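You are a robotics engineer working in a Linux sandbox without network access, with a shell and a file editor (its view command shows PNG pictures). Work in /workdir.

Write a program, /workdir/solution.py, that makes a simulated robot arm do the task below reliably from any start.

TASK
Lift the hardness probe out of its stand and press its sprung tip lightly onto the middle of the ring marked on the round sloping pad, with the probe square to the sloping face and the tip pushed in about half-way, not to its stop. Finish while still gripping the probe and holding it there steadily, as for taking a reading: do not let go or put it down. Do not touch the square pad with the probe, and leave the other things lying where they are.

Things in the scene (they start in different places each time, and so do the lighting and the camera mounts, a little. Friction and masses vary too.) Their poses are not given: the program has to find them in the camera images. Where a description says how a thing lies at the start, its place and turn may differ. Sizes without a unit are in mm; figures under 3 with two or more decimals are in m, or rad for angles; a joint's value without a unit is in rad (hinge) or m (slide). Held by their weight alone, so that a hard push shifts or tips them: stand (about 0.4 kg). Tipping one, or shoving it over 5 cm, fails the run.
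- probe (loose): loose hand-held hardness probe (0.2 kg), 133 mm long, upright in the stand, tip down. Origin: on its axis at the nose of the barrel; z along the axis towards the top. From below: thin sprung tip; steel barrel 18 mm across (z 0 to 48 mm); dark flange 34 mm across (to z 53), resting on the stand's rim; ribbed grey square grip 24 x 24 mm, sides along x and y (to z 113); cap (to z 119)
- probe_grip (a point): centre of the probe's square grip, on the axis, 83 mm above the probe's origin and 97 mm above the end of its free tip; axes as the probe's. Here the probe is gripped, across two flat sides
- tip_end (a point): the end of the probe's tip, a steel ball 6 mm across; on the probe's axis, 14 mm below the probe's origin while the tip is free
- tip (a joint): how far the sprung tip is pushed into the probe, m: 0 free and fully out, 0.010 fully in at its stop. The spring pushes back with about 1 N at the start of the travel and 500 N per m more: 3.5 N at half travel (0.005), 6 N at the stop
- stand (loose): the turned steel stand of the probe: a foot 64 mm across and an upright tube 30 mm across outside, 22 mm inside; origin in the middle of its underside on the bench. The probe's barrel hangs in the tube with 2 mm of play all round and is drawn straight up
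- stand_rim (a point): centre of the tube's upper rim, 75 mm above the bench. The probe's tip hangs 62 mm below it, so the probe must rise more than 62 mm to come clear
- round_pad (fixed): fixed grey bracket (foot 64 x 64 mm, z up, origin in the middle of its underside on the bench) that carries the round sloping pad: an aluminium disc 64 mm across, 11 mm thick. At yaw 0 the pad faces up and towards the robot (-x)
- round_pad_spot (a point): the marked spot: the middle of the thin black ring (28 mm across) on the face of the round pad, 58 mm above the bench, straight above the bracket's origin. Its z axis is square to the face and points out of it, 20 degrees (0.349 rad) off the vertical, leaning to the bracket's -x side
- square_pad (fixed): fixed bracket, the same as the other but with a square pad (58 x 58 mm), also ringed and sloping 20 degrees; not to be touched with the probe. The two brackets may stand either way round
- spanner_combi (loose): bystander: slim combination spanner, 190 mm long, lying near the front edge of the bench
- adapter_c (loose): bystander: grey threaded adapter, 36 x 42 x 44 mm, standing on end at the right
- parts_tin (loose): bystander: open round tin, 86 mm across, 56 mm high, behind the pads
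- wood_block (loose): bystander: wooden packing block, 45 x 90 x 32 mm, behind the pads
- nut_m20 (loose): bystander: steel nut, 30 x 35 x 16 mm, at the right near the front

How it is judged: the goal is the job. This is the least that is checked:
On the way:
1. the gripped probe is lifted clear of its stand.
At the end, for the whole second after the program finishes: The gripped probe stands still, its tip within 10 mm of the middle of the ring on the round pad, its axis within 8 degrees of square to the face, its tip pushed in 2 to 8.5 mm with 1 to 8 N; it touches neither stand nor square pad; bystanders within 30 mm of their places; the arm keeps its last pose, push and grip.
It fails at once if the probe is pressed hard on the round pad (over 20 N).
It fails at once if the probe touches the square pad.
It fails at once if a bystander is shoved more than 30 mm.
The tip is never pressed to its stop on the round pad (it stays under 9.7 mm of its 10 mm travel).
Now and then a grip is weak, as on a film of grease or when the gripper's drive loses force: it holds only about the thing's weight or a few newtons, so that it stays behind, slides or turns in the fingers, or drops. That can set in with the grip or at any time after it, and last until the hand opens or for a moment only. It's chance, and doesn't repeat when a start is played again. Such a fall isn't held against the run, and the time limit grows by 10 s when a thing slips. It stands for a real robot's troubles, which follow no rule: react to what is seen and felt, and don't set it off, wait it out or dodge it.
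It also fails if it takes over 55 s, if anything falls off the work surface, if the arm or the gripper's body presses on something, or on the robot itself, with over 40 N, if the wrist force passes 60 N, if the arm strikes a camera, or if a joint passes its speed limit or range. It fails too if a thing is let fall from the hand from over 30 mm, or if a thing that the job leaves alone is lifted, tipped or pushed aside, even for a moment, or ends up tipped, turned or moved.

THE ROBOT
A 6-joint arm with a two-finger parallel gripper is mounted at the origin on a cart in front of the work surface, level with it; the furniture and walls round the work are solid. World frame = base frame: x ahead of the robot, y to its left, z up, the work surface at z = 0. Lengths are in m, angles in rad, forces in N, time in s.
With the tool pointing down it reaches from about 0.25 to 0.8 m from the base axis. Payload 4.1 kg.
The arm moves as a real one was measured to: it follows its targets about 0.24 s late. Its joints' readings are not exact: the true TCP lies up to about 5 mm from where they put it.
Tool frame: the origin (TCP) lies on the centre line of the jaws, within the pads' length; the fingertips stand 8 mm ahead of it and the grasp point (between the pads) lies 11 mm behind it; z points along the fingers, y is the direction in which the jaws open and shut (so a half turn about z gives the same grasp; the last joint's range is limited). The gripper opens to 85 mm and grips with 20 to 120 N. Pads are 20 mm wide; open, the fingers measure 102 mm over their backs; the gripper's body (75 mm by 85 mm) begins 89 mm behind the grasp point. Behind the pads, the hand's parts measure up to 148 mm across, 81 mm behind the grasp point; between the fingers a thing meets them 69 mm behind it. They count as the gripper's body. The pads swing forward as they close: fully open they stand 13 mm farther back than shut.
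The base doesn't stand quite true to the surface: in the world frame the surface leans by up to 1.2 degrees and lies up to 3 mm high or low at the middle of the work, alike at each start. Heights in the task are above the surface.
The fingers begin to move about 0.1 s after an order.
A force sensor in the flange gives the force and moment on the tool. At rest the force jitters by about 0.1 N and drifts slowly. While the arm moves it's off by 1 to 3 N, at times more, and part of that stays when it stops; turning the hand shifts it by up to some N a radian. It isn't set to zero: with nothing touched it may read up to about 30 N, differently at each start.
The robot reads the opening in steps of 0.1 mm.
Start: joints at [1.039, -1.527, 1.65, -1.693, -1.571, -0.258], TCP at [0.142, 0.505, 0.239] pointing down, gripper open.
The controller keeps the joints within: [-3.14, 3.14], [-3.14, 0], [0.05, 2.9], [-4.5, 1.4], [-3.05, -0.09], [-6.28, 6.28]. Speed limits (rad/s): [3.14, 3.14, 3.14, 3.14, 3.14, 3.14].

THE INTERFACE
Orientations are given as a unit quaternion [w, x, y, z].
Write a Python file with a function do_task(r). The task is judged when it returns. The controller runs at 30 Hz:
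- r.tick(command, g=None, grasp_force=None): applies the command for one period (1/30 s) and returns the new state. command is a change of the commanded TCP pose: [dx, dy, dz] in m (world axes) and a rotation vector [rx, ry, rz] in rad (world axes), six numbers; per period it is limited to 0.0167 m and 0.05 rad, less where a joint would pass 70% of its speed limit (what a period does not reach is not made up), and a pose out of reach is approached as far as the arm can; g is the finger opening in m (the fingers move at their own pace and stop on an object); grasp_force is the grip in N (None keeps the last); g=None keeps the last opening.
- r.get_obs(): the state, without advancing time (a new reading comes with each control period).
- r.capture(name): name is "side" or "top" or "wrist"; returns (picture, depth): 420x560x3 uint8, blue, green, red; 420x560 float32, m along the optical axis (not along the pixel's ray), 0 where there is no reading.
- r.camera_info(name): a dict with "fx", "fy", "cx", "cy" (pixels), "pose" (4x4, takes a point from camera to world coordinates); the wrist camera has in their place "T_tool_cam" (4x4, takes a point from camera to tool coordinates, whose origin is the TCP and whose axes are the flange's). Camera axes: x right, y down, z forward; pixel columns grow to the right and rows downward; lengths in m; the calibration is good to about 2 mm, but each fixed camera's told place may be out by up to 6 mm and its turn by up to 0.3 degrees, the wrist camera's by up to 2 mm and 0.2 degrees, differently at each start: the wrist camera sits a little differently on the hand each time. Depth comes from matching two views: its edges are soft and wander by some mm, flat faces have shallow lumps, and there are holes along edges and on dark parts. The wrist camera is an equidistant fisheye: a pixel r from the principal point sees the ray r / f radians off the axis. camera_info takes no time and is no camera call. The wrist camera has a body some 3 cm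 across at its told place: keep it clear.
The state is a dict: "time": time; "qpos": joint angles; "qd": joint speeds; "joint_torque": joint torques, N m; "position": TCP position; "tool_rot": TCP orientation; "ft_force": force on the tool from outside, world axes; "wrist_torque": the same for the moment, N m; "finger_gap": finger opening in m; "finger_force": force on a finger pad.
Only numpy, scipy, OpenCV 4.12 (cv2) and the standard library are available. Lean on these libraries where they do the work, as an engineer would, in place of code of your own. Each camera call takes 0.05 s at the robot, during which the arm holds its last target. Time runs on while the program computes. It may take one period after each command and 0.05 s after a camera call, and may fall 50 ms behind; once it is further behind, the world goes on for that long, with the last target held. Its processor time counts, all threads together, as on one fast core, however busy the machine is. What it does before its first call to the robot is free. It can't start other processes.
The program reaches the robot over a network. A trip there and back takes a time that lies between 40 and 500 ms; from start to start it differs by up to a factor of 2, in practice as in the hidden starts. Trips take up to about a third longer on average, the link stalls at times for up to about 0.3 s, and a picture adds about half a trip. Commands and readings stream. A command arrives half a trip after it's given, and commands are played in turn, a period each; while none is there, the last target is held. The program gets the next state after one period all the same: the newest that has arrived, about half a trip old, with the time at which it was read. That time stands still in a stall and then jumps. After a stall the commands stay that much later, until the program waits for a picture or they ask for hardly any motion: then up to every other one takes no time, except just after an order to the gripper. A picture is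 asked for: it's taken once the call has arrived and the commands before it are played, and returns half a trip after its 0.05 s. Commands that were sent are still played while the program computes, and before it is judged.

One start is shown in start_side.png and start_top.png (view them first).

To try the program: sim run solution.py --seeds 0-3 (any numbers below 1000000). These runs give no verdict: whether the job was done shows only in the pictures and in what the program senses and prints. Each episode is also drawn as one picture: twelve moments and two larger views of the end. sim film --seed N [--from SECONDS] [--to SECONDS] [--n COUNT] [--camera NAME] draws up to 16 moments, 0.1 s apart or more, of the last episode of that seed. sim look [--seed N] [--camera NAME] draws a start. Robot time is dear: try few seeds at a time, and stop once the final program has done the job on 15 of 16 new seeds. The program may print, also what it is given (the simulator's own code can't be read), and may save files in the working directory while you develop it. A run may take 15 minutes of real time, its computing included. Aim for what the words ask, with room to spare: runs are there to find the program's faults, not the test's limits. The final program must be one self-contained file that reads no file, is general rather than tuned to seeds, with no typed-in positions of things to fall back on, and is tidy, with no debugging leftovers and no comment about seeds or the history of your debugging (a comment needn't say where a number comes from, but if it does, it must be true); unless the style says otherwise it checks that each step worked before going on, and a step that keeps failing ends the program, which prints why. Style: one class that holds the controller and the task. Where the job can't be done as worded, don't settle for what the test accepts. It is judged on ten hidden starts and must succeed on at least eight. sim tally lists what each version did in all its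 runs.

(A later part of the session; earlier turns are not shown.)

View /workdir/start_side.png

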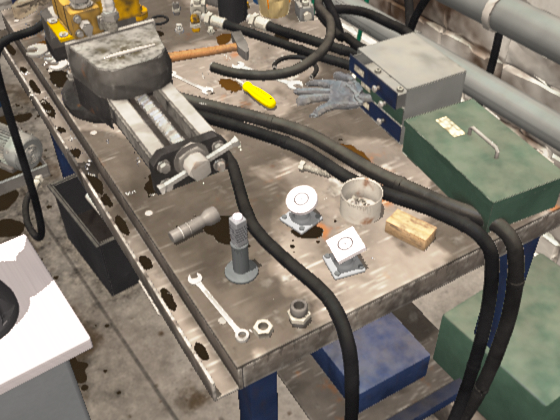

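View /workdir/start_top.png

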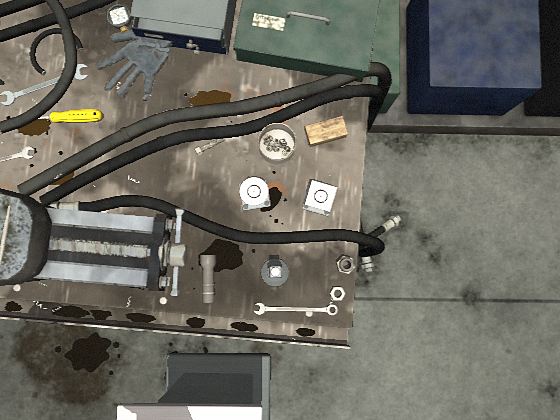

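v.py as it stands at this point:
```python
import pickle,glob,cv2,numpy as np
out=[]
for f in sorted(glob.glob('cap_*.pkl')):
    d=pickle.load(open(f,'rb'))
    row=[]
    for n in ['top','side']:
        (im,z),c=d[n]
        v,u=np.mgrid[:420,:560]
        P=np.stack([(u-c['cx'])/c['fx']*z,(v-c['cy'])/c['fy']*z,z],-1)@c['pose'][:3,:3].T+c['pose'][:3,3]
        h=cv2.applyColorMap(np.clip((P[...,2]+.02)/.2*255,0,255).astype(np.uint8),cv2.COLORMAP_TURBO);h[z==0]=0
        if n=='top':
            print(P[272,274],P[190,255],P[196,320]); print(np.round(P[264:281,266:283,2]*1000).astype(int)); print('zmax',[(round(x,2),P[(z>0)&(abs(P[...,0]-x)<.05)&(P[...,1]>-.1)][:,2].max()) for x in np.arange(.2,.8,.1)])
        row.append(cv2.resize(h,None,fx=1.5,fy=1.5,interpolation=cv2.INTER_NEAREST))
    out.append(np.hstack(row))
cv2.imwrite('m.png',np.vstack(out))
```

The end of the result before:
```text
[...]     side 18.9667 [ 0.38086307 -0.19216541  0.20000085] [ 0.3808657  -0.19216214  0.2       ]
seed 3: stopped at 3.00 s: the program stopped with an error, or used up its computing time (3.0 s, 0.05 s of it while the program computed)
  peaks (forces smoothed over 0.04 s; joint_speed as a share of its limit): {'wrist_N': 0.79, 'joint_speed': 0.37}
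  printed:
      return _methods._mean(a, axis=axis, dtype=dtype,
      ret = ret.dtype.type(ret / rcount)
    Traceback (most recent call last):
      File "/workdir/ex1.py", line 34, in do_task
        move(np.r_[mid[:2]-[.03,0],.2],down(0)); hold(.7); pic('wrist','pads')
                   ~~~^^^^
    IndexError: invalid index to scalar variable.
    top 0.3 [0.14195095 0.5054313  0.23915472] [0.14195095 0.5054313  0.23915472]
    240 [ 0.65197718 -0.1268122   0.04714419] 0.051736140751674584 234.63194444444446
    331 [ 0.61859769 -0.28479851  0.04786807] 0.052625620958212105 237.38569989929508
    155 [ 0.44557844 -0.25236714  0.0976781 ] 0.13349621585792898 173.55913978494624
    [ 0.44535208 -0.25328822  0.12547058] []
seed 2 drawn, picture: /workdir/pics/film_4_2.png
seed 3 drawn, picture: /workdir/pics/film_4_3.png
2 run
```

```bash
cd /workdir; cat > v.py <<'E'
import pickle,glob,cv2,numpy as np
from scipy.spatial.transform import Rotation as Rot
D=pickle.load(open(sorted(glob.glob('data/ex_*.pkl'))[0],'rb'))
A=[];B=[]
for tag,n,(im,z),c,o in D['pics']:
    if n!='wrist': continue
    v,u=np.mgrid[:420,:560]; x=(u-c['cx'])/c['fx'];y=(v-c['cy'])/c['fy'];t=np.hypot(x,y);k=np.tan(t)/t
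    R=Rot.from_quat(np.roll(o['tool_rot'],-1)).as_matrix();T=c['T_tool_cam']
    P=(np.stack([x*k*z,y*k*z,z],-1)@T[:3,:3].T+T[:3,3])@R.T+o['position']
    h=cv2.applyColorMap(np.clip((P[...,2]+.02)/.2*255,0,255).astype(np.uint8),cv2.COLORMAP_TURBO);h[z==0]=0
    A.append(im);B.append(h);print(z[z>0].min())
cv2.imwrite('m.png',np.vstack([np.hstack(A[:3]),np.hstack(B[:3]),np.hstack(A[3:]),np.hstack(B[3:])]))
for o,p in D['log'][::6]: print('%.2f'%o['time'],np.round(o['position']*1000,1),np.round(p*1000,1),np.round(o['ft_force'],2),np.round(o['wrist_torque'],3))
E
python3 v.py
```

View /workdir/m.png

```text
0.0501415
0.05015024
0.050619353
0.050596282
0.050082535
0.05067317
0.43 [142.  505.4 239.2] [142.  505.4 239.9] [-0.31 -1.75 -7.24] [ 0.069  0.097 -0.033]
0.62 [142.  505.4 239.2] [142.  505.4 270.5] [-0.16 -1.76 -7.4 ] [ 0.072  0.091 -0.027]
0.83 [141.9 505.4 240.3] [142.  505.4 306.1] [-0.32 -2.36 -7.5 ] [ 0.069  0.092 -0.035]
1.01 [142.  505.5 252.7] [145.2 500.1 309.2] [-0.3  -1.82 -7.83] [ 0.058  0.101 -0.038]
1.23 [142.3 506.  285.8] [161.9 472.7 309.2] [-0.7  -2.11 -6.6 ] [ 0.04   0.098 -0.039]
1.43 [143.5 503.4 303.9] [191.4 424.4 309.3] [ 0.09 -1.65 -7.82] [ 0.139  0.137 -0.045]
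1.63 [153.6 487.  308.2] [230.7 359.8 309.4] [-0.72 -1.54 -7.42] [ 0.139  0.157 -0.021]
1.83 [176.5 451.  309.4] [276.2 285.2 309.5] [ 0.1  -1.49 -7.79] [ 0.164  0.143 -0.041]
2.01 [206.2 404.3 310. ] [323.6 207.4 309.7] [-2.36 -1.01 -8.07] [ 0.144  0.12  -0.032]
2.23 [253.8 329.1 310.2] [368.4 133.9 309.8] [-1.25 -1.06 -7.82] [ 0.118  0.088 -0.029]
2.43 [300.2 254.8 310. ] [406.3  71.7 309.9] [-1.85 -2.32 -7.25] [ 0.122  0.036 -0.026]
2.63 [345.6 180.6 309.8] [433.7  26.7 310. ] [-1.31 -3.5  -7.07] [ 0.089  0.002 -0.029]
2.83 [384.5 115.2 310. ] [448.2   3.  310. ] [-2.75 -3.24 -8.39] [ 0.049 -0.046 -0.039]
3.03 [418.   57.4 310.1] [452.2  -2.2 308.7] [-1.39 -3.43 -6.72] [ 0.051 -0.076 -0.04 ]
3.21 [436.9  24.  310.1] [469.1 -18.8 298.5] [-1.81 -4.   -7.47] [ 0.024 -0.096 -0.039]
3.43 [448.4   3.9 309.5] [499.7 -48.9 280.1] [-2.34 -2.49 -7.12] [ 0.117 -0.027 -0.025]
3.63 [460.   -9.1 304. ] [538.2 -86.8 257. ] [-2.7  -2.23 -6.86] [ 0.135  0.01  -0.031]
3.81 [479.8 -28.5 292.8] [ 577.3 -125.3  233.5] [-2.93 -1.37 -6.64] [ 0.149  0.017 -0.014]
4.03 [516.9 -64.6 271.2] [ 609.7 -157.2  214. ] [-1.2  -2.78 -7.53] [ 0.12  -0.021 -0.032]
4.22 [552.1 -99.2 250.1] [ 629.2 -176.3  202.3] [-1.93 -2.32 -7.17] [ 0.106 -0.048 -0.033]
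4.42 [ 586.7 -133.5  229.3] [ 633.  -180.1  200. ] [-3.01 -3.01 -7.31] [ 0.086 -0.08  -0.05 ]
4.62 [ 613.  -159.9  212.8] [ 633.  -180.1  200. ] [-1.49 -3.57 -6.65] [ 0.054 -0.097 -0.032]
4.83 [ 628.  -175.1  203.1] [ 633.  -180.1  200. ] [-1.75 -2.47 -7.75] [ 0.059 -0.09  -0.046]
5.03 [ 632.1 -179.2  200.6] [ 633.  -180.1  200. ] [-2.72 -2.38 -7.87] [ 0.101 -0.056 -0.015]
5.68 [ 633.  -180.1  200. ] [ 631.5 -199.4  190.1] [-2.36 -3.   -6.99] [ 0.112 -0.067 -0.018]
5.88 [ 633.1 -180.1  200. ] [ 627.3 -250.3  163.9] [-2.08 -2.71 -7.11] [ 0.103 -0.044 -0.017]
6.11 [ 632.6 -188.6  195.8] [ 625.  -277.2  150. ] [-1.96 -1.59 -6.6 ] [ 0.245 -0.071 -0.032]
6.32 [ 630.2 -222.8  178.2] [ 625.  -277.2  150. ] [-2.14 -2.28 -6.89] [ 0.146 -0.044 -0.021]
6.47 [ 627.6 -253.6  162.2] [ 625.  -277.2  150. ] [-1.72 -3.13 -7.39] [-0.013 -0.026 -0.02 ]
6.72 [ 625.4 -273.4  151.9] [ 625.  -277.2  150. ] [-1.34 -2.62 -7.83] [ 0.075 -0.034 -0.018]
7.38 [ 625.  -277.2  150. ] [ 624.9 -272.5  150. ] [-2.21 -2.52 -7.12] [ 0.115 -0.047 -0.026]
7.58 [ 625.  -277.2  150. ] [ 624.2 -237.2  150. ] [-2.03 -2.42 -7.13] [ 0.105 -0.044 -0.019]
7.79 [ 625.  -274.6  150. ] [ 623.  -180.1  150. ] [-2.27 -3.06 -7.25] [ 0.038 -0.033 -0.014]
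7.99 [ 624.7 -254.   149.9] [ 621.9 -123.1  150. ] [-2.73 -3.41 -7.08] [ 0.003 -0.034 -0.043]
8.19 [ 624.5 -209.2  150.1] [621.2 -87.8 150. ] [-1.16 -3.71 -7.22] [ 0.082 -0.03  -0.041]
8.38 [ 623.7 -156.4  150.1] [621.1 -83.1 150. ] [-1.88 -2.73 -6.94] [ 0.162 -0.016 -0.022]
8.59 [ 622.4 -110.   150.1] [621.1 -83.1 150. ] [-1.36 -2.53 -8.22] [ 0.227 -0.038 -0.026]
8.79 [621.5 -89.4 150.1] [621.1 -83.1 150. ] [-1.73 -2.9  -6.73] [ 0.192 -0.035 -0.027]
8.98 [621.2 -84.4 150. ] [621.1 -83.1 150. ] [-1.86 -2.98 -7.24] [ 0.128 -0.039 -0.021]
9.62 [621.1 -83.1 150. ] [621.1 -83.1 170.7] [-2.04 -3.12 -7.41] [ 0.11  -0.037 -0.022]
9.86 [621.  -83.1 150. ] [621.1 -83.1 204.3] [-1.86 -3.26 -7.43] [ 0.13 -0.03 -0.02]
10.07 [620.9 -83.  153.6] [617.4 -85.3 209.8] [-2.07 -3.23 -8.5 ] [ 0.118 -0.034 -0.016]
10.29 [621.3 -83.2 178. ] [ 590.  -101.9  208.3] [-1.73 -3.41 -7.99] [ 0.116 -0.041 -0.034]
10.49 [621.1 -83.5 201. ] [ 543.8 -129.8  205.7] [-2.23 -3.01 -7.2 ] [ 0.152 -0.078 -0.049]
10.69 [610.9 -89.5 207.5] [ 493.5 -160.3  202.9] [-0.33 -1.69 -6.72] [ 0.163 -0.118 -0.017]
10.89 [ 581.2 -108.1  207.7] [ 455.2 -183.5  200.8] [-1.32 -2.57 -6.01] [ 0.149 -0.099 -0.025]
11.08 [ 538.9 -134.6  206.1] [ 440.9 -192.2  200. ] [-1.99 -2.97 -6.62] [ 0.12  -0.053 -0.019]
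11.29 [ 490.9 -163.8  203.5] [ 440.9 -192.2  200. ] [-2.57 -2.65 -7.04] [ 0.052  0.024 -0.016]
11.48 [ 458.6 -182.5  201.4] [ 440.9 -192.2  200. ] [-2.44 -3.01 -7.29] [ 0.058  0.068 -0.015]
11.68 [ 444.9 -190.1  200.4] [ 440.9 -192.2  200. ] [-2.16 -3.36 -7.56] [ 0.085  0.025 -0.025]
12.34 [ 440.9 -192.2  200. ] [ 440.9 -192.2  200. ] [-1.55 -2.78 -7.38] [ 0.099 -0.038 -0.021]
12.54 [ 440.9 -192.2  200. ] [ 440.9 -192.2  200. ] [-1.71 -2.66 -6.96] [ 0.094 -0.038 -0.023]
12.72 [ 440.9 -192.2  200. ] [ 440.9 -192.2  200. ] [-1.13 -2.98 -7.03] [ 0.11  -0.02  -0.021]
12.94 [ 440.9 -192.2  200. ] [ 440.9 -192.2  200. ] [-1.76 -2.9  -6.93] [ 0.12  -0.047 -0.018]
13.13 [ 440.9 -192.2  200. ] [ 440.9 -192.2  200. ] [-1.75 -2.5  -7.05] [ 0.099 -0.021 -0.034]
13.32 [ 440.9 -192.2  200. ] [ 440.9 -192.2  200. ] [-1.09 -2.62 -7.37] [ 0.104  0.02  -0.031]
13.55 [ 440.9 -192.2  200. ] [ 440.9 -192.2  200. ] [-1.04 -2.5  -7.64] [ 0.104  0.036 -0.039]
13.75 [ 440.9 -192.2  200. ] [ 440.9 -192.2  200. ] [-0.46 -2.5  -7.35] [ 0.076  0.068 -0.017]
13.95 [ 440.9 -192.2  200. ] [ 440.9 -192.2  200. ] [-0.47 -1.99 -7.2 ] [ 0.067  0.074 -0.019]
14.12 [ 440.9 -192.2  200. ] [ 440.9 -192.2  200. ] [ 0.22 -2.05 -7.56] [ 0.047  0.073 -0.035]
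14.34 [ 440.9 -192.2  200. ] [ 440.9 -192.2  200. ] [ 0.39 -1.21 -8.07] [ 0.012  0.08  -0.008]
14.54 [ 440.9 -192.2  200. ] [ 440.9 -192.2  200. ] [-0.6  -1.58 -7.49] [ 0.012  0.107 -0.012]
14.74 [ 440.9 -192.2  200. ] [ 440.9 -192.2  200. ] [ 0.27 -1.2  -7.05] [ 0.006  0.106 -0.017]
14.93 [ 440.9 -192.2  200. ] [ 440.9 -192.2  200. ] [-0.06 -1.34 -7.57] [0.002 0.087 0.008]
15.57 [ 440.9 -192.2  200. ] [ 439.9 -192.2  200. ] [-0.12 -0.97 -7.31] [-0.012  0.112 -0.013]
15.78 [ 440.9 -192.2  200. ] [ 436.2 -192.2  200. ] [ 0.18 -1.05 -7.07] [-0.006  0.095 -0.029]
15.98 [ 440.3 -192.2  200. ] [ 430.1 -192.2  200. ] [ 0.47 -1.33 -7.13] [-0.019  0.089 -0.014]
16.18 [ 437.9 -192.2  200. ] [ 422.2 -192.2  200. ] [ 0.38 -1.61 -7.28] [ 0.011  0.08  -0.004]
16.39 [ 432.9 -192.2  200. ] [ 413.2 -192.2  200. ] [ 0.31 -2.46 -7.08] [ 0.009  0.082 -0.008]
16.58 [ 426.3 -192.2  200. ] [ 404.  -192.2  200. ] [ 0.03 -2.19 -7.3 ] [ 0.037  0.09  -0.03 ]
16.76 [ 419.8 -192.2  200. ] [ 395.4 -192.2  200. ] [-0.93 -2.99 -7.05] [ 0.081  0.071 -0.031]
16.99 [ 410.  -192.2  200. ] [ 388.3 -192.2  200. ] [-0.11 -2.87 -7.64] [ 0.076  0.041 -0.026]
17.17 [ 403.2 -192.2  200.1] [ 383.4 -192.2  200. ] [-1.75 -2.88 -7.05] [ 0.101  0.04  -0.031]
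17.39 [ 395.9 -192.2  200. ] [ 381.  -192.2  200. ] [-0.99 -2.5  -7.18] [ 0.096  0.015 -0.03 ]
17.59 [ 389.3 -192.2  200. ] [ 380.9 -192.2  200. ] [-0.42 -2.85 -7.09] [ 0.106 -0.002 -0.028]
17.79 [ 384.3 -192.2  200. ] [ 380.9 -192.2  200. ] [-2.08 -3.17 -7.2 ] [ 0.117 -0.019 -0.034]
17.99 [ 381.8 -192.2  200. ] [ 380.9 -192.2  200. ] [-2.06 -2.89 -6.96] [ 0.122 -0.009 -0.027]
18.97 [ 380.9 -192.2  200. ] [ 380.9 -192.2  200. ] [-1.56 -2.24 -6.98] [ 0.116 -0.03  -0.041]
19.27 [ 380.9 -192.2  200. ] [ 380.9 -192.2  200. ] [-1.81 -2.59 -6.85] [ 0.117 -0.016 -0.001]
19.48 [ 380.9 -192.2  200. ] [ 380.9 -192.2  200. ] [-2.01 -2.26 -7.02] [ 0.104 -0.029 -0.027]
19.68 [ 380.9 -192.2  200. ] [ 380.9 -192.2  200. ] [-1.92 -2.62 -7.12] [ 0.097 -0.032 -0.033]
19.88 [ 380.9 -192.2  200. ] [ 380.9 -192.2  200. ] [-1.71 -2.24 -6.88] [ 0.084 -0.046 -0.021]
20.08 [ 380.9 -192.2  200. ] [ 380.9 -192.2  200. ] [-1.59 -2.28 -6.99] [ 0.115 -0.041 -0.009]
20.26 [ 380.9 -192.2  200. ] [ 381.2 -192.2  199.2] [-1.85 -2.88 -6.61] [ 0.099 -0.033 -0.026]
20.48 [ 380.9 -192.2  200. ] [ 381.5 -192.2  198.2] [-1.68 -2.62 -6.89] [ 0.107 -0.034 -0.008]
20.66 [ 381.  -192.1  199.7] [ 381.5 -192.2  198.1] [-1.65 -2.58 -7.14] [ 0.108 -0.021 -0.036]
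20.85 [ 381.3 -192.2  198.9] [ 381.5 -192.2  198.1] [-1.92 -2.78 -7.07] [ 0.102 -0.04  -0.027]
21.07 [ 381.5 -192.2  198.3] [ 381.5 -192.2  198.1] [-1.64 -2.43 -7.04] [ 0.114 -0.035 -0.02 ]
21.28 [ 381.5 -192.2  198.2] [ 381.7 -192.2  197.8] [-2.19 -2.65 -7.23] [ 0.093 -0.044 -0.024]
21.48 [ 381.5 -192.2  198.1] [ 382.1 -192.2  196.7] [-2.13 -2.35 -7.15] [ 0.121 -0.049 -0.028]
21.65 [ 381.6 -192.2  198.1] [ 382.2 -192.2  196.2] [-2.32 -2.79 -7.04] [ 0.101 -0.021 -0.029]
21.88 [ 381.8 -192.2  197.3] [ 382.2 -192.2  196.2] [-1.52 -3.12 -6.78] [ 0.125 -0.042 -0.041]
22.08 [ 382.1 -192.2  196.5] [ 382.2 -192.2  196.2] [-1.71 -2.79 -7.2 ] [ 0.122 -0.04  -0.014]
22.26 [ 382.2 -192.2  196.3] [ 382.2 -192.2  196.2] [-1.98 -3.06 -7.01] [ 0.101 -0.036 -0.024]
22.48 [ 382.2 -192.2  196.3] [ 382.5 -192.2  195.4] [-1.91 -2.97 -6.91] [ 0.106 -0.05  -0.028]
22.68 [ 382.2 -192.2  196.2] [ 382.9 -192.2  194.4] [-2.12 -2.69 -6.72] [ 0.109 -0.029 -0.041]
22.87 [ 382.4 -192.2  195.9] [ 382.9 -192.2  194.4] [-1.69 -2.92 -6.92] [ 0.094 -0.044 -0.022]
23.08 [ 382.7 -192.2  195. ] [ 382.9 -192.2  194.4] [-1.89 -2.7  -7.18] [ 0.132 -0.047 -0.015]
23.27 [ 382.8 -192.2  194.5] [ 382.9 -192.2  194.4] [-2.4  -3.01 -6.89] [ 0.091 -0.037 -0.017]
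23.48 [ 382.9 -192.2  194.4] [ 383.  -192.2  194. ] [-2.32 -2.89 -6.68] [ 0.116 -0.033 -0.02 ]
23.67 [ 382.9 -192.2  194.4] [ 383.4 -192.2  192.9] [-2.48 -2.85 -6.63] [ 0.1   -0.05  -0.028]
23.87 [ 383.  -192.2  194.3] [ 383.6 -192.2  192.5] [-2.16 -2.98 -6.55] [ 0.107 -0.019 -0.026]
24.07 [ 383.2 -192.2  193.5] [ 383.6 -192.2  192.5] [-2.02 -2.91 -6.58] [ 0.105 -0.044 -0.033]
24.24 [ 383.4 -192.2  192.9] [ 383.6 -192.2  192.5] [-1.95 -2.55 -6.7 ] [ 0.098 -0.018 -0.01 ]
24.46 [ 383.6 -192.2  192.6] [ 383.6 -192.2  192.5] [-1.58 -2.64 -6.58] [ 0.102 -0.015 -0.012]
24.66 [ 383.6 -192.2  192.5] [ 383.9 -192.2  191.6] [-1.97 -2.89 -6.44] [ 0.12  -0.03  -0.029]
24.88 [ 383.6 -192.2  192.5] [ 384.2 -192.2  190.7] [-1.99 -2.6  -6.65] [ 0.093 -0.05  -0.03 ]
25.06 [ 383.7 -192.2  192.1] [ 384.3 -192.2  190.6] [-1.99 -2.98 -6.8 ] [ 0.098 -0.023 -0.047]
25.27 [ 384.  -192.2  191.3] [ 384.3 -192.2  190.6] [-2.12 -2.88 -6.92] [ 0.092 -0.057 -0.03 ]
25.48 [ 384.2 -192.2  190.8] [ 384.3 -192.2  190.6] [-2.62 -3.04 -6.74] [ 0.113 -0.032 -0.028]
25.68 [ 384.3 -192.2  190.6] [ 384.3 -192.2  190.7] [-2.04 -2.95 -6.97] [ 0.093 -0.04  -0.035]
25.88 [ 384.3 -192.2  190.6] [ 384.3 -192.2  191.2] [-2.29 -3.18 -6.79] [ 0.095 -0.023 -0.034]
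26.08 [ 384.3 -192.2  190.6] [ 384.3 -192.2  192. ] [-2.26 -3.26 -6.86] [ 0.109 -0.013 -0.032]
26.28 [ 384.3 -192.2  190.9] [ 384.3 -192.2  193.2] [-2.23 -2.68 -7.33] [ 0.111 -0.028 -0.025]
26.48 [ 384.3 -192.2  191.5] [ 384.3 -192.2  194.7] [-2.17 -2.96 -7.19] [ 0.131 -0.041 -0.017]
26.68 [ 384.3 -192.2  192.5] [ 384.3 -192.2  196.4] [-2.45 -3.36 -6.98] [ 0.121 -0.029 -0.032]
26.88 [ 384.3 -192.2  193.7] [ 384.3 -192.2  198.3] [-2.31 -3.52 -7.01] [ 0.108 -0.036 -0.021]
27.07 [ 384.3 -192.2  195.2] [ 384.3 -192.2  200.3] [-2.28 -3.03 -7.58] [ 0.112 -0.036 -0.037]
27.27 [ 384.3 -192.2  196.9] [ 384.3 -192.2  202.3] [-2.25 -2.89 -7.46] [ 0.117 -0.022 -0.026]
27.48 [ 384.3 -192.2  198.9] [ 384.3 -192.2  204.2] [-2.3  -3.23 -7.29] [ 0.117 -0.026 -0.022]
27.68 [ 384.3 -192.2  200.9] [ 384.3 -192.2  206. ] [-1.7  -2.59 -7.32] [ 0.115 -0.044 -0.027]
27.84 [ 384.3 -192.2  202.5] [ 384.3 -192.2  207.6] [-2.44 -2.7  -7.87] [ 0.103 -0.041 -0.031]
28.07 [ 384.3 -192.2  204.7] [ 384.3 -192.2  208.8] [-1.85 -2.53 -7.51] [ 0.105 -0.031 -0.039]
28.27 [ 384.3 -192.2  206.3] [ 384.3 -192.2  209.8] [-2.31 -2.62 -7.56] [ 0.094 -0.031 -0.011]
28.48 [ 384.3 -192.2  207.9] [ 384.3 -192.2  210.4] [-1.51 -2.87 -7.48] [ 0.091 -0.026  0.002]
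28.68 [ 384.3 -192.2  209.1] [ 384.3 -192.2  210.6] [-1.57 -3.15 -7.65] [ 0.114 -0.057 -0.012]
28.87 [ 384.3 -192.2  209.8] [ 384.3 -192.2  210.6] [-1.27 -2.93 -7.35] [ 0.104 -0.04  -0.005]
29.07 [ 384.3 -192.2  210.4] [ 384.3 -192.2  210.6] [-1.79 -2.88 -7.25] [ 0.119 -0.059 -0.011]
29.27 [ 384.3 -192.2  210.6] [ 384.3 -192.2  210.6] [-1.65 -2.97 -7.82] [ 0.119 -0.04  -0.015]
29.48 [ 384.3 -192.2  210.6] [ 384.3 -192.2  210.6] [-2.2  -3.16 -7.27] [ 0.088 -0.031 -0.035]
29.66 [ 384.3 -192.2  210.6] [ 384.3 -192.2  210.6] [-1.83 -3.12 -7.31] [ 0.087 -0.013 -0.024]
29.85 [ 384.3 -192.2  210.6] [ 384.3 -192.2  210.4] [-1.91 -2.57 -7.29] [ 0.112 -0.037 -0.023]
30.07 [ 384.3 -192.2  210.6] [ 384.3 -192.2  209.8] [-1.89 -3.2  -7.54] [ 0.119 -0.03  -0.034]
30.28 [ 384.3 -192.2  210.5] [ 384.3 -192.2  208.8] [-2.03 -2.83 -7.33] [ 0.11  -0.043 -0.023]
30.48 [ 384.3 -192.2  210.1] [ 384.3 -192.2  207.6] [-2.12 -3.2  -7.08] [ 0.107 -0.037 -0.012]
30.63 [ 384.3 -192.2  209.6] [ 384.3 -192.2  206. ] [-2.72 -2.92 -7.41] [ 0.099 -0.052 -0.027]
30.63 [ 384.3 -192.2  209.6] [ 384.3 -192.2  204.2] [-2.72 -2.92 -7.41] [ 0.099 -0.052 -0.027]
31.07 [ 384.3 -192.1  207.6] [ 384.3 -192.2  202.3] [-1.92 -3.09 -7.25] [ 0.1   -0.022 -0.026]
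31.28 [ 384.3 -192.2  206.8] [ 384.3 -192.2  200.3] [-1.98 -2.89 -7.39] [ 0.103 -0.031 -0.029]
31.48 [ 384.3 -192.2  205.4] [ 384.3 -192.2  198.3] [-2.07 -2.6  -7.15] [ 0.105 -0.022 -0.023]
31.67 [ 384.3 -192.2  203.7] [ 384.3 -192.2  196.4] [-1.79 -3.05 -6.87] [ 0.106 -0.042 -0.033]
31.88 [ 384.3 -192.2  201.7] [ 384.3 -192.2  194.7] [-2.41 -2.69 -7.38] [ 0.11  -0.029 -0.033]
32.06 [ 384.3 -192.2  199.9] [ 384.3 -192.2  193.2] [-2.25 -2.12 -7.  ] [ 0.118 -0.027 -0.044]
32.27 [ 384.3 -192.2  197.9] [ 384.3 -192.2  192. ] [-1.89 -2.95 -7.24] [ 0.107 -0.03  -0.022]
32.45 [ 384.3 -192.2  196.2] [ 384.3 -192.2  191.2] [-2.33 -2.62 -6.73] [ 0.11  -0.022 -0.021]
32.67 [ 384.3 -192.2  194.3] [ 384.3 -192.2  190.7] [-2.12 -2.69 -7.07] [ 0.11  -0.033 -0.026]
32.88 [ 384.3 -192.2  192.9] [ 384.3 -192.2  190.6] [-2.52 -2.79 -7.31] [ 0.102 -0.028 -0.024]
33.07 [ 384.3 -192.1  191.9] [ 384.3 -192.2  190.6] [-2.18 -2.78 -6.68] [ 0.099 -0.035 -0.041]
33.28 [ 384.3 -192.2  191. ] [ 384.3 -192.2  190.6] [-2.38 -2.71 -7.14] [ 0.106 -0.037 -0.016]
33.46 [ 384.3 -192.1  190.7] [ 384.3 -192.2  190.6] [-2.3  -2.68 -6.82] [ 0.099 -0.019 -0.032]
33.67 [ 384.3 -192.2  190.6] [ 384.3 -192.2  190.6] [-2.37 -2.46 -6.9 ] [ 0.101 -0.045 -0.034]
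```

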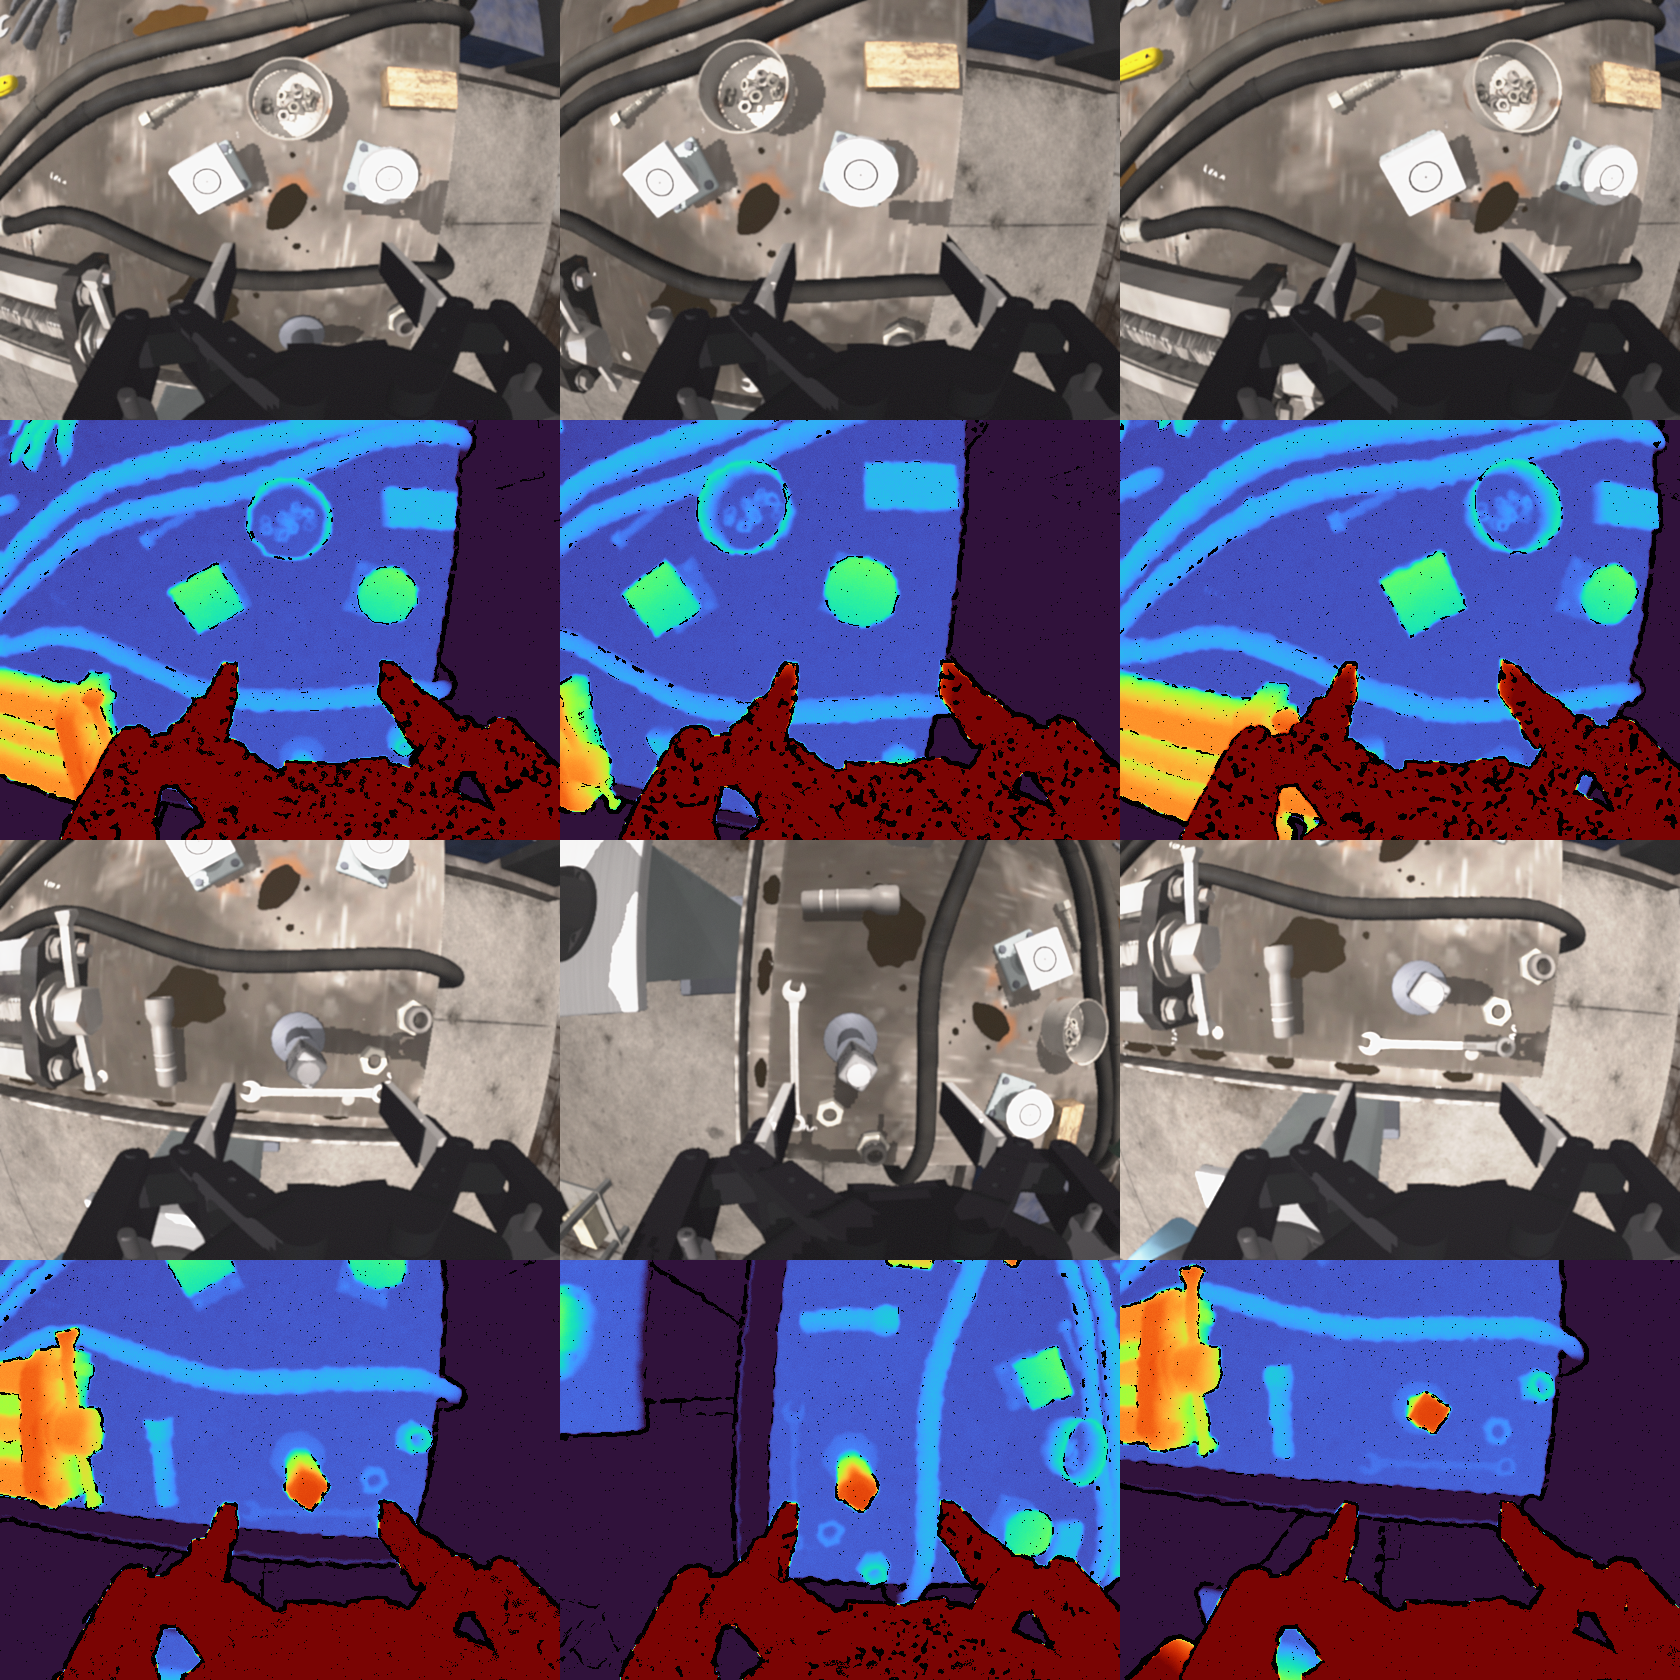

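```bash
cd /workdir; cat > u.py <<'E'
import pickle,glob,cv2,numpy as np
from scipy.spatial.transform import Rotation as Rot
from scipy import ndimage as ni
np.set_printoptions(suppress=True,precision=4,linewidth=200)
def cloud(z,c,o,tool=False):
    v,u=np.mgrid[:420,:560]; x=(u-c['cx'])/c['fx'];y=(v-c['cy'])/c['fy']
    if 'pose' in c: return np.stack([x*z,y*z,z],-1)@c['pose'][:3,:3].T+c['pose'][:3,3]
    t=np.hypot(x,y);k=np.tan(t)/t
    R=Rot.from_quat(np.roll(o['tool_rot'],-1)).as_matrix();T=c['T_tool_cam']
    P=(np.stack([x*k*z,y*k*z,z],-1)@T[:3,:3].T+T[:3,3])
    return P if tool else P@R.T+o['position']
E
cat > v.py <<'E'
from u import *
D=pickle.load(open(sorted(glob.glob('data/ex_*.pkl'))[0],'rb'))
A=[];B=[];C=[]
for tag,n,(im,z),c,o in D['pics']:
    P=cloud(z,c,o)
    if tag in('pad','pads'):
        for p in ([.665,-.277],[.661,-.083]):
            m=(np.linalg.norm(P[...,:2]-p,axis=-1)<.05)&(P[...,2]>.04)&(z>0); Q=P[m]; ce=Q.mean(0); Q=Q[np.linalg.norm(Q-ce,axis=1)<.024]
            w=np.linalg.svd(Q-Q.mean(0),full_matrices=False); nn=w[2][2]*np.sign(w[2][2][2])
            print(tag,ce,Q.mean(0),nn,np.degrees(np.arccos(nn[2])),w[1][2]/len(Q)**.5)
    if tag=='probe':
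        m=(np.linalg.norm(P[...,:2]-[.441,-.192],axis=-1)<.03)&(z>0)&(P[...,2]>.02)
        vv,uu=np.nonzero(m); v0,u0=int(vv.mean()),int(uu.mean())
        A.append(cv2.resize(im[v0-45:v0+45,u0-45:u0+45],None,fx=6,fy=6,interpolation=cv2.INTER_CUBIC))
        h=cv2.applyColorMap(np.clip((P[...,2]-.1)/.055*255,0,255).astype(np.uint8),cv2.COLORMAP_TURBO);h[z==0]=0
        B.append(cv2.resize(h[v0-45:v0+45,u0-45:u0+45],None,fx=6,fy=6,interpolation=cv2.INTER_NEAREST))
        g=np.zeros((540,540,3),np.uint8)
        for q,col in zip(P[m],h[m]):
            if q[2]>.085: cv2.circle(g,(int(270-(q[1]+.192)*1e4),int(270-(q[0]-.441)*1e4)),2,col.tolist(),-1)
        C.append(g); Q=P[m&(P[...,2]>.13)]; print(Q.mean(0),np.percentile(Q[:,2],[50,80,95]),cv2.minAreaRect((Q[:,:2]*1000).astype('f')))
        b=(np.abs(np.linalg.norm(P[...,:2]-[.441,-.192],axis=-1)-.045)<.007)&(z>0);print('bench',np.median(P[b][:,2]))
cv2.imwrite('m.png',np.vstack([np.hstack(A),np.hstack(B),np.hstack(C)]))
E
python3 v.py
```

View /workdir/m.png

```text
pads [ 0.6479 -0.2548  0.2183] [ 0.6287 -0.2448  0.2218] [-0.817   0.5751  0.0408] 87.66133012449394 4.041446202854783e-17
pads [ 0.6458 -0.1095  0.2356] [ 0.6332 -0.1225  0.2446] [-0.6198 -0.7799  0.0874] 84.98425216374501 0.00047441198020398536
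pad [ 0.6419 -0.2759  0.2358] [ 0.6328 -0.2758  0.2526] [-0.8782 -0.0104  0.4782] 61.43303635639969 0.000775713907363592
pad [ 0.6593 -0.0917  0.0548] [ 0.6595 -0.0923  0.0559] [-0.3021 -0.1479  0.9418] 19.652060827425824 0.0007686514781208664
pad [ 0.6615 -0.2748  0.0562] [ 0.6615 -0.2741  0.0575] [-0.3145  0.0951  0.9445] 19.182855567347385 0.0008119136751766546
pad [ 0.6381 -0.0824  0.2336] [ 0.6285 -0.0818  0.2509] [-0.857   0.0099  0.5151] 58.99290206007739 0.0005920929500673897
[ 0.4528 -0.1919  0.3137] [0.3254 0.3316 0.3346] ((438.3871765136719, -192.4318084716797), (58.683921813964844, 43.9359016418457), 89.74362182617188)
bench 0.26564026120657097
[ 0.4404 -0.1804  0.3128] [0.3251 0.3314 0.3347] ((440.9598388671875, -194.91665649414062), (58.48874282836914, 44.63780975341797), 0.9411407113075256)
bench 0.26595820423870575
[ 0.4368 -0.1969  0.1438] [0.1456 0.1474 0.1482] ((436.0027770996094, -197.83200073242188), (23.129215240478516, 22.90495491027832), 54.88615798950195)
bench 0.3230848765602105
```

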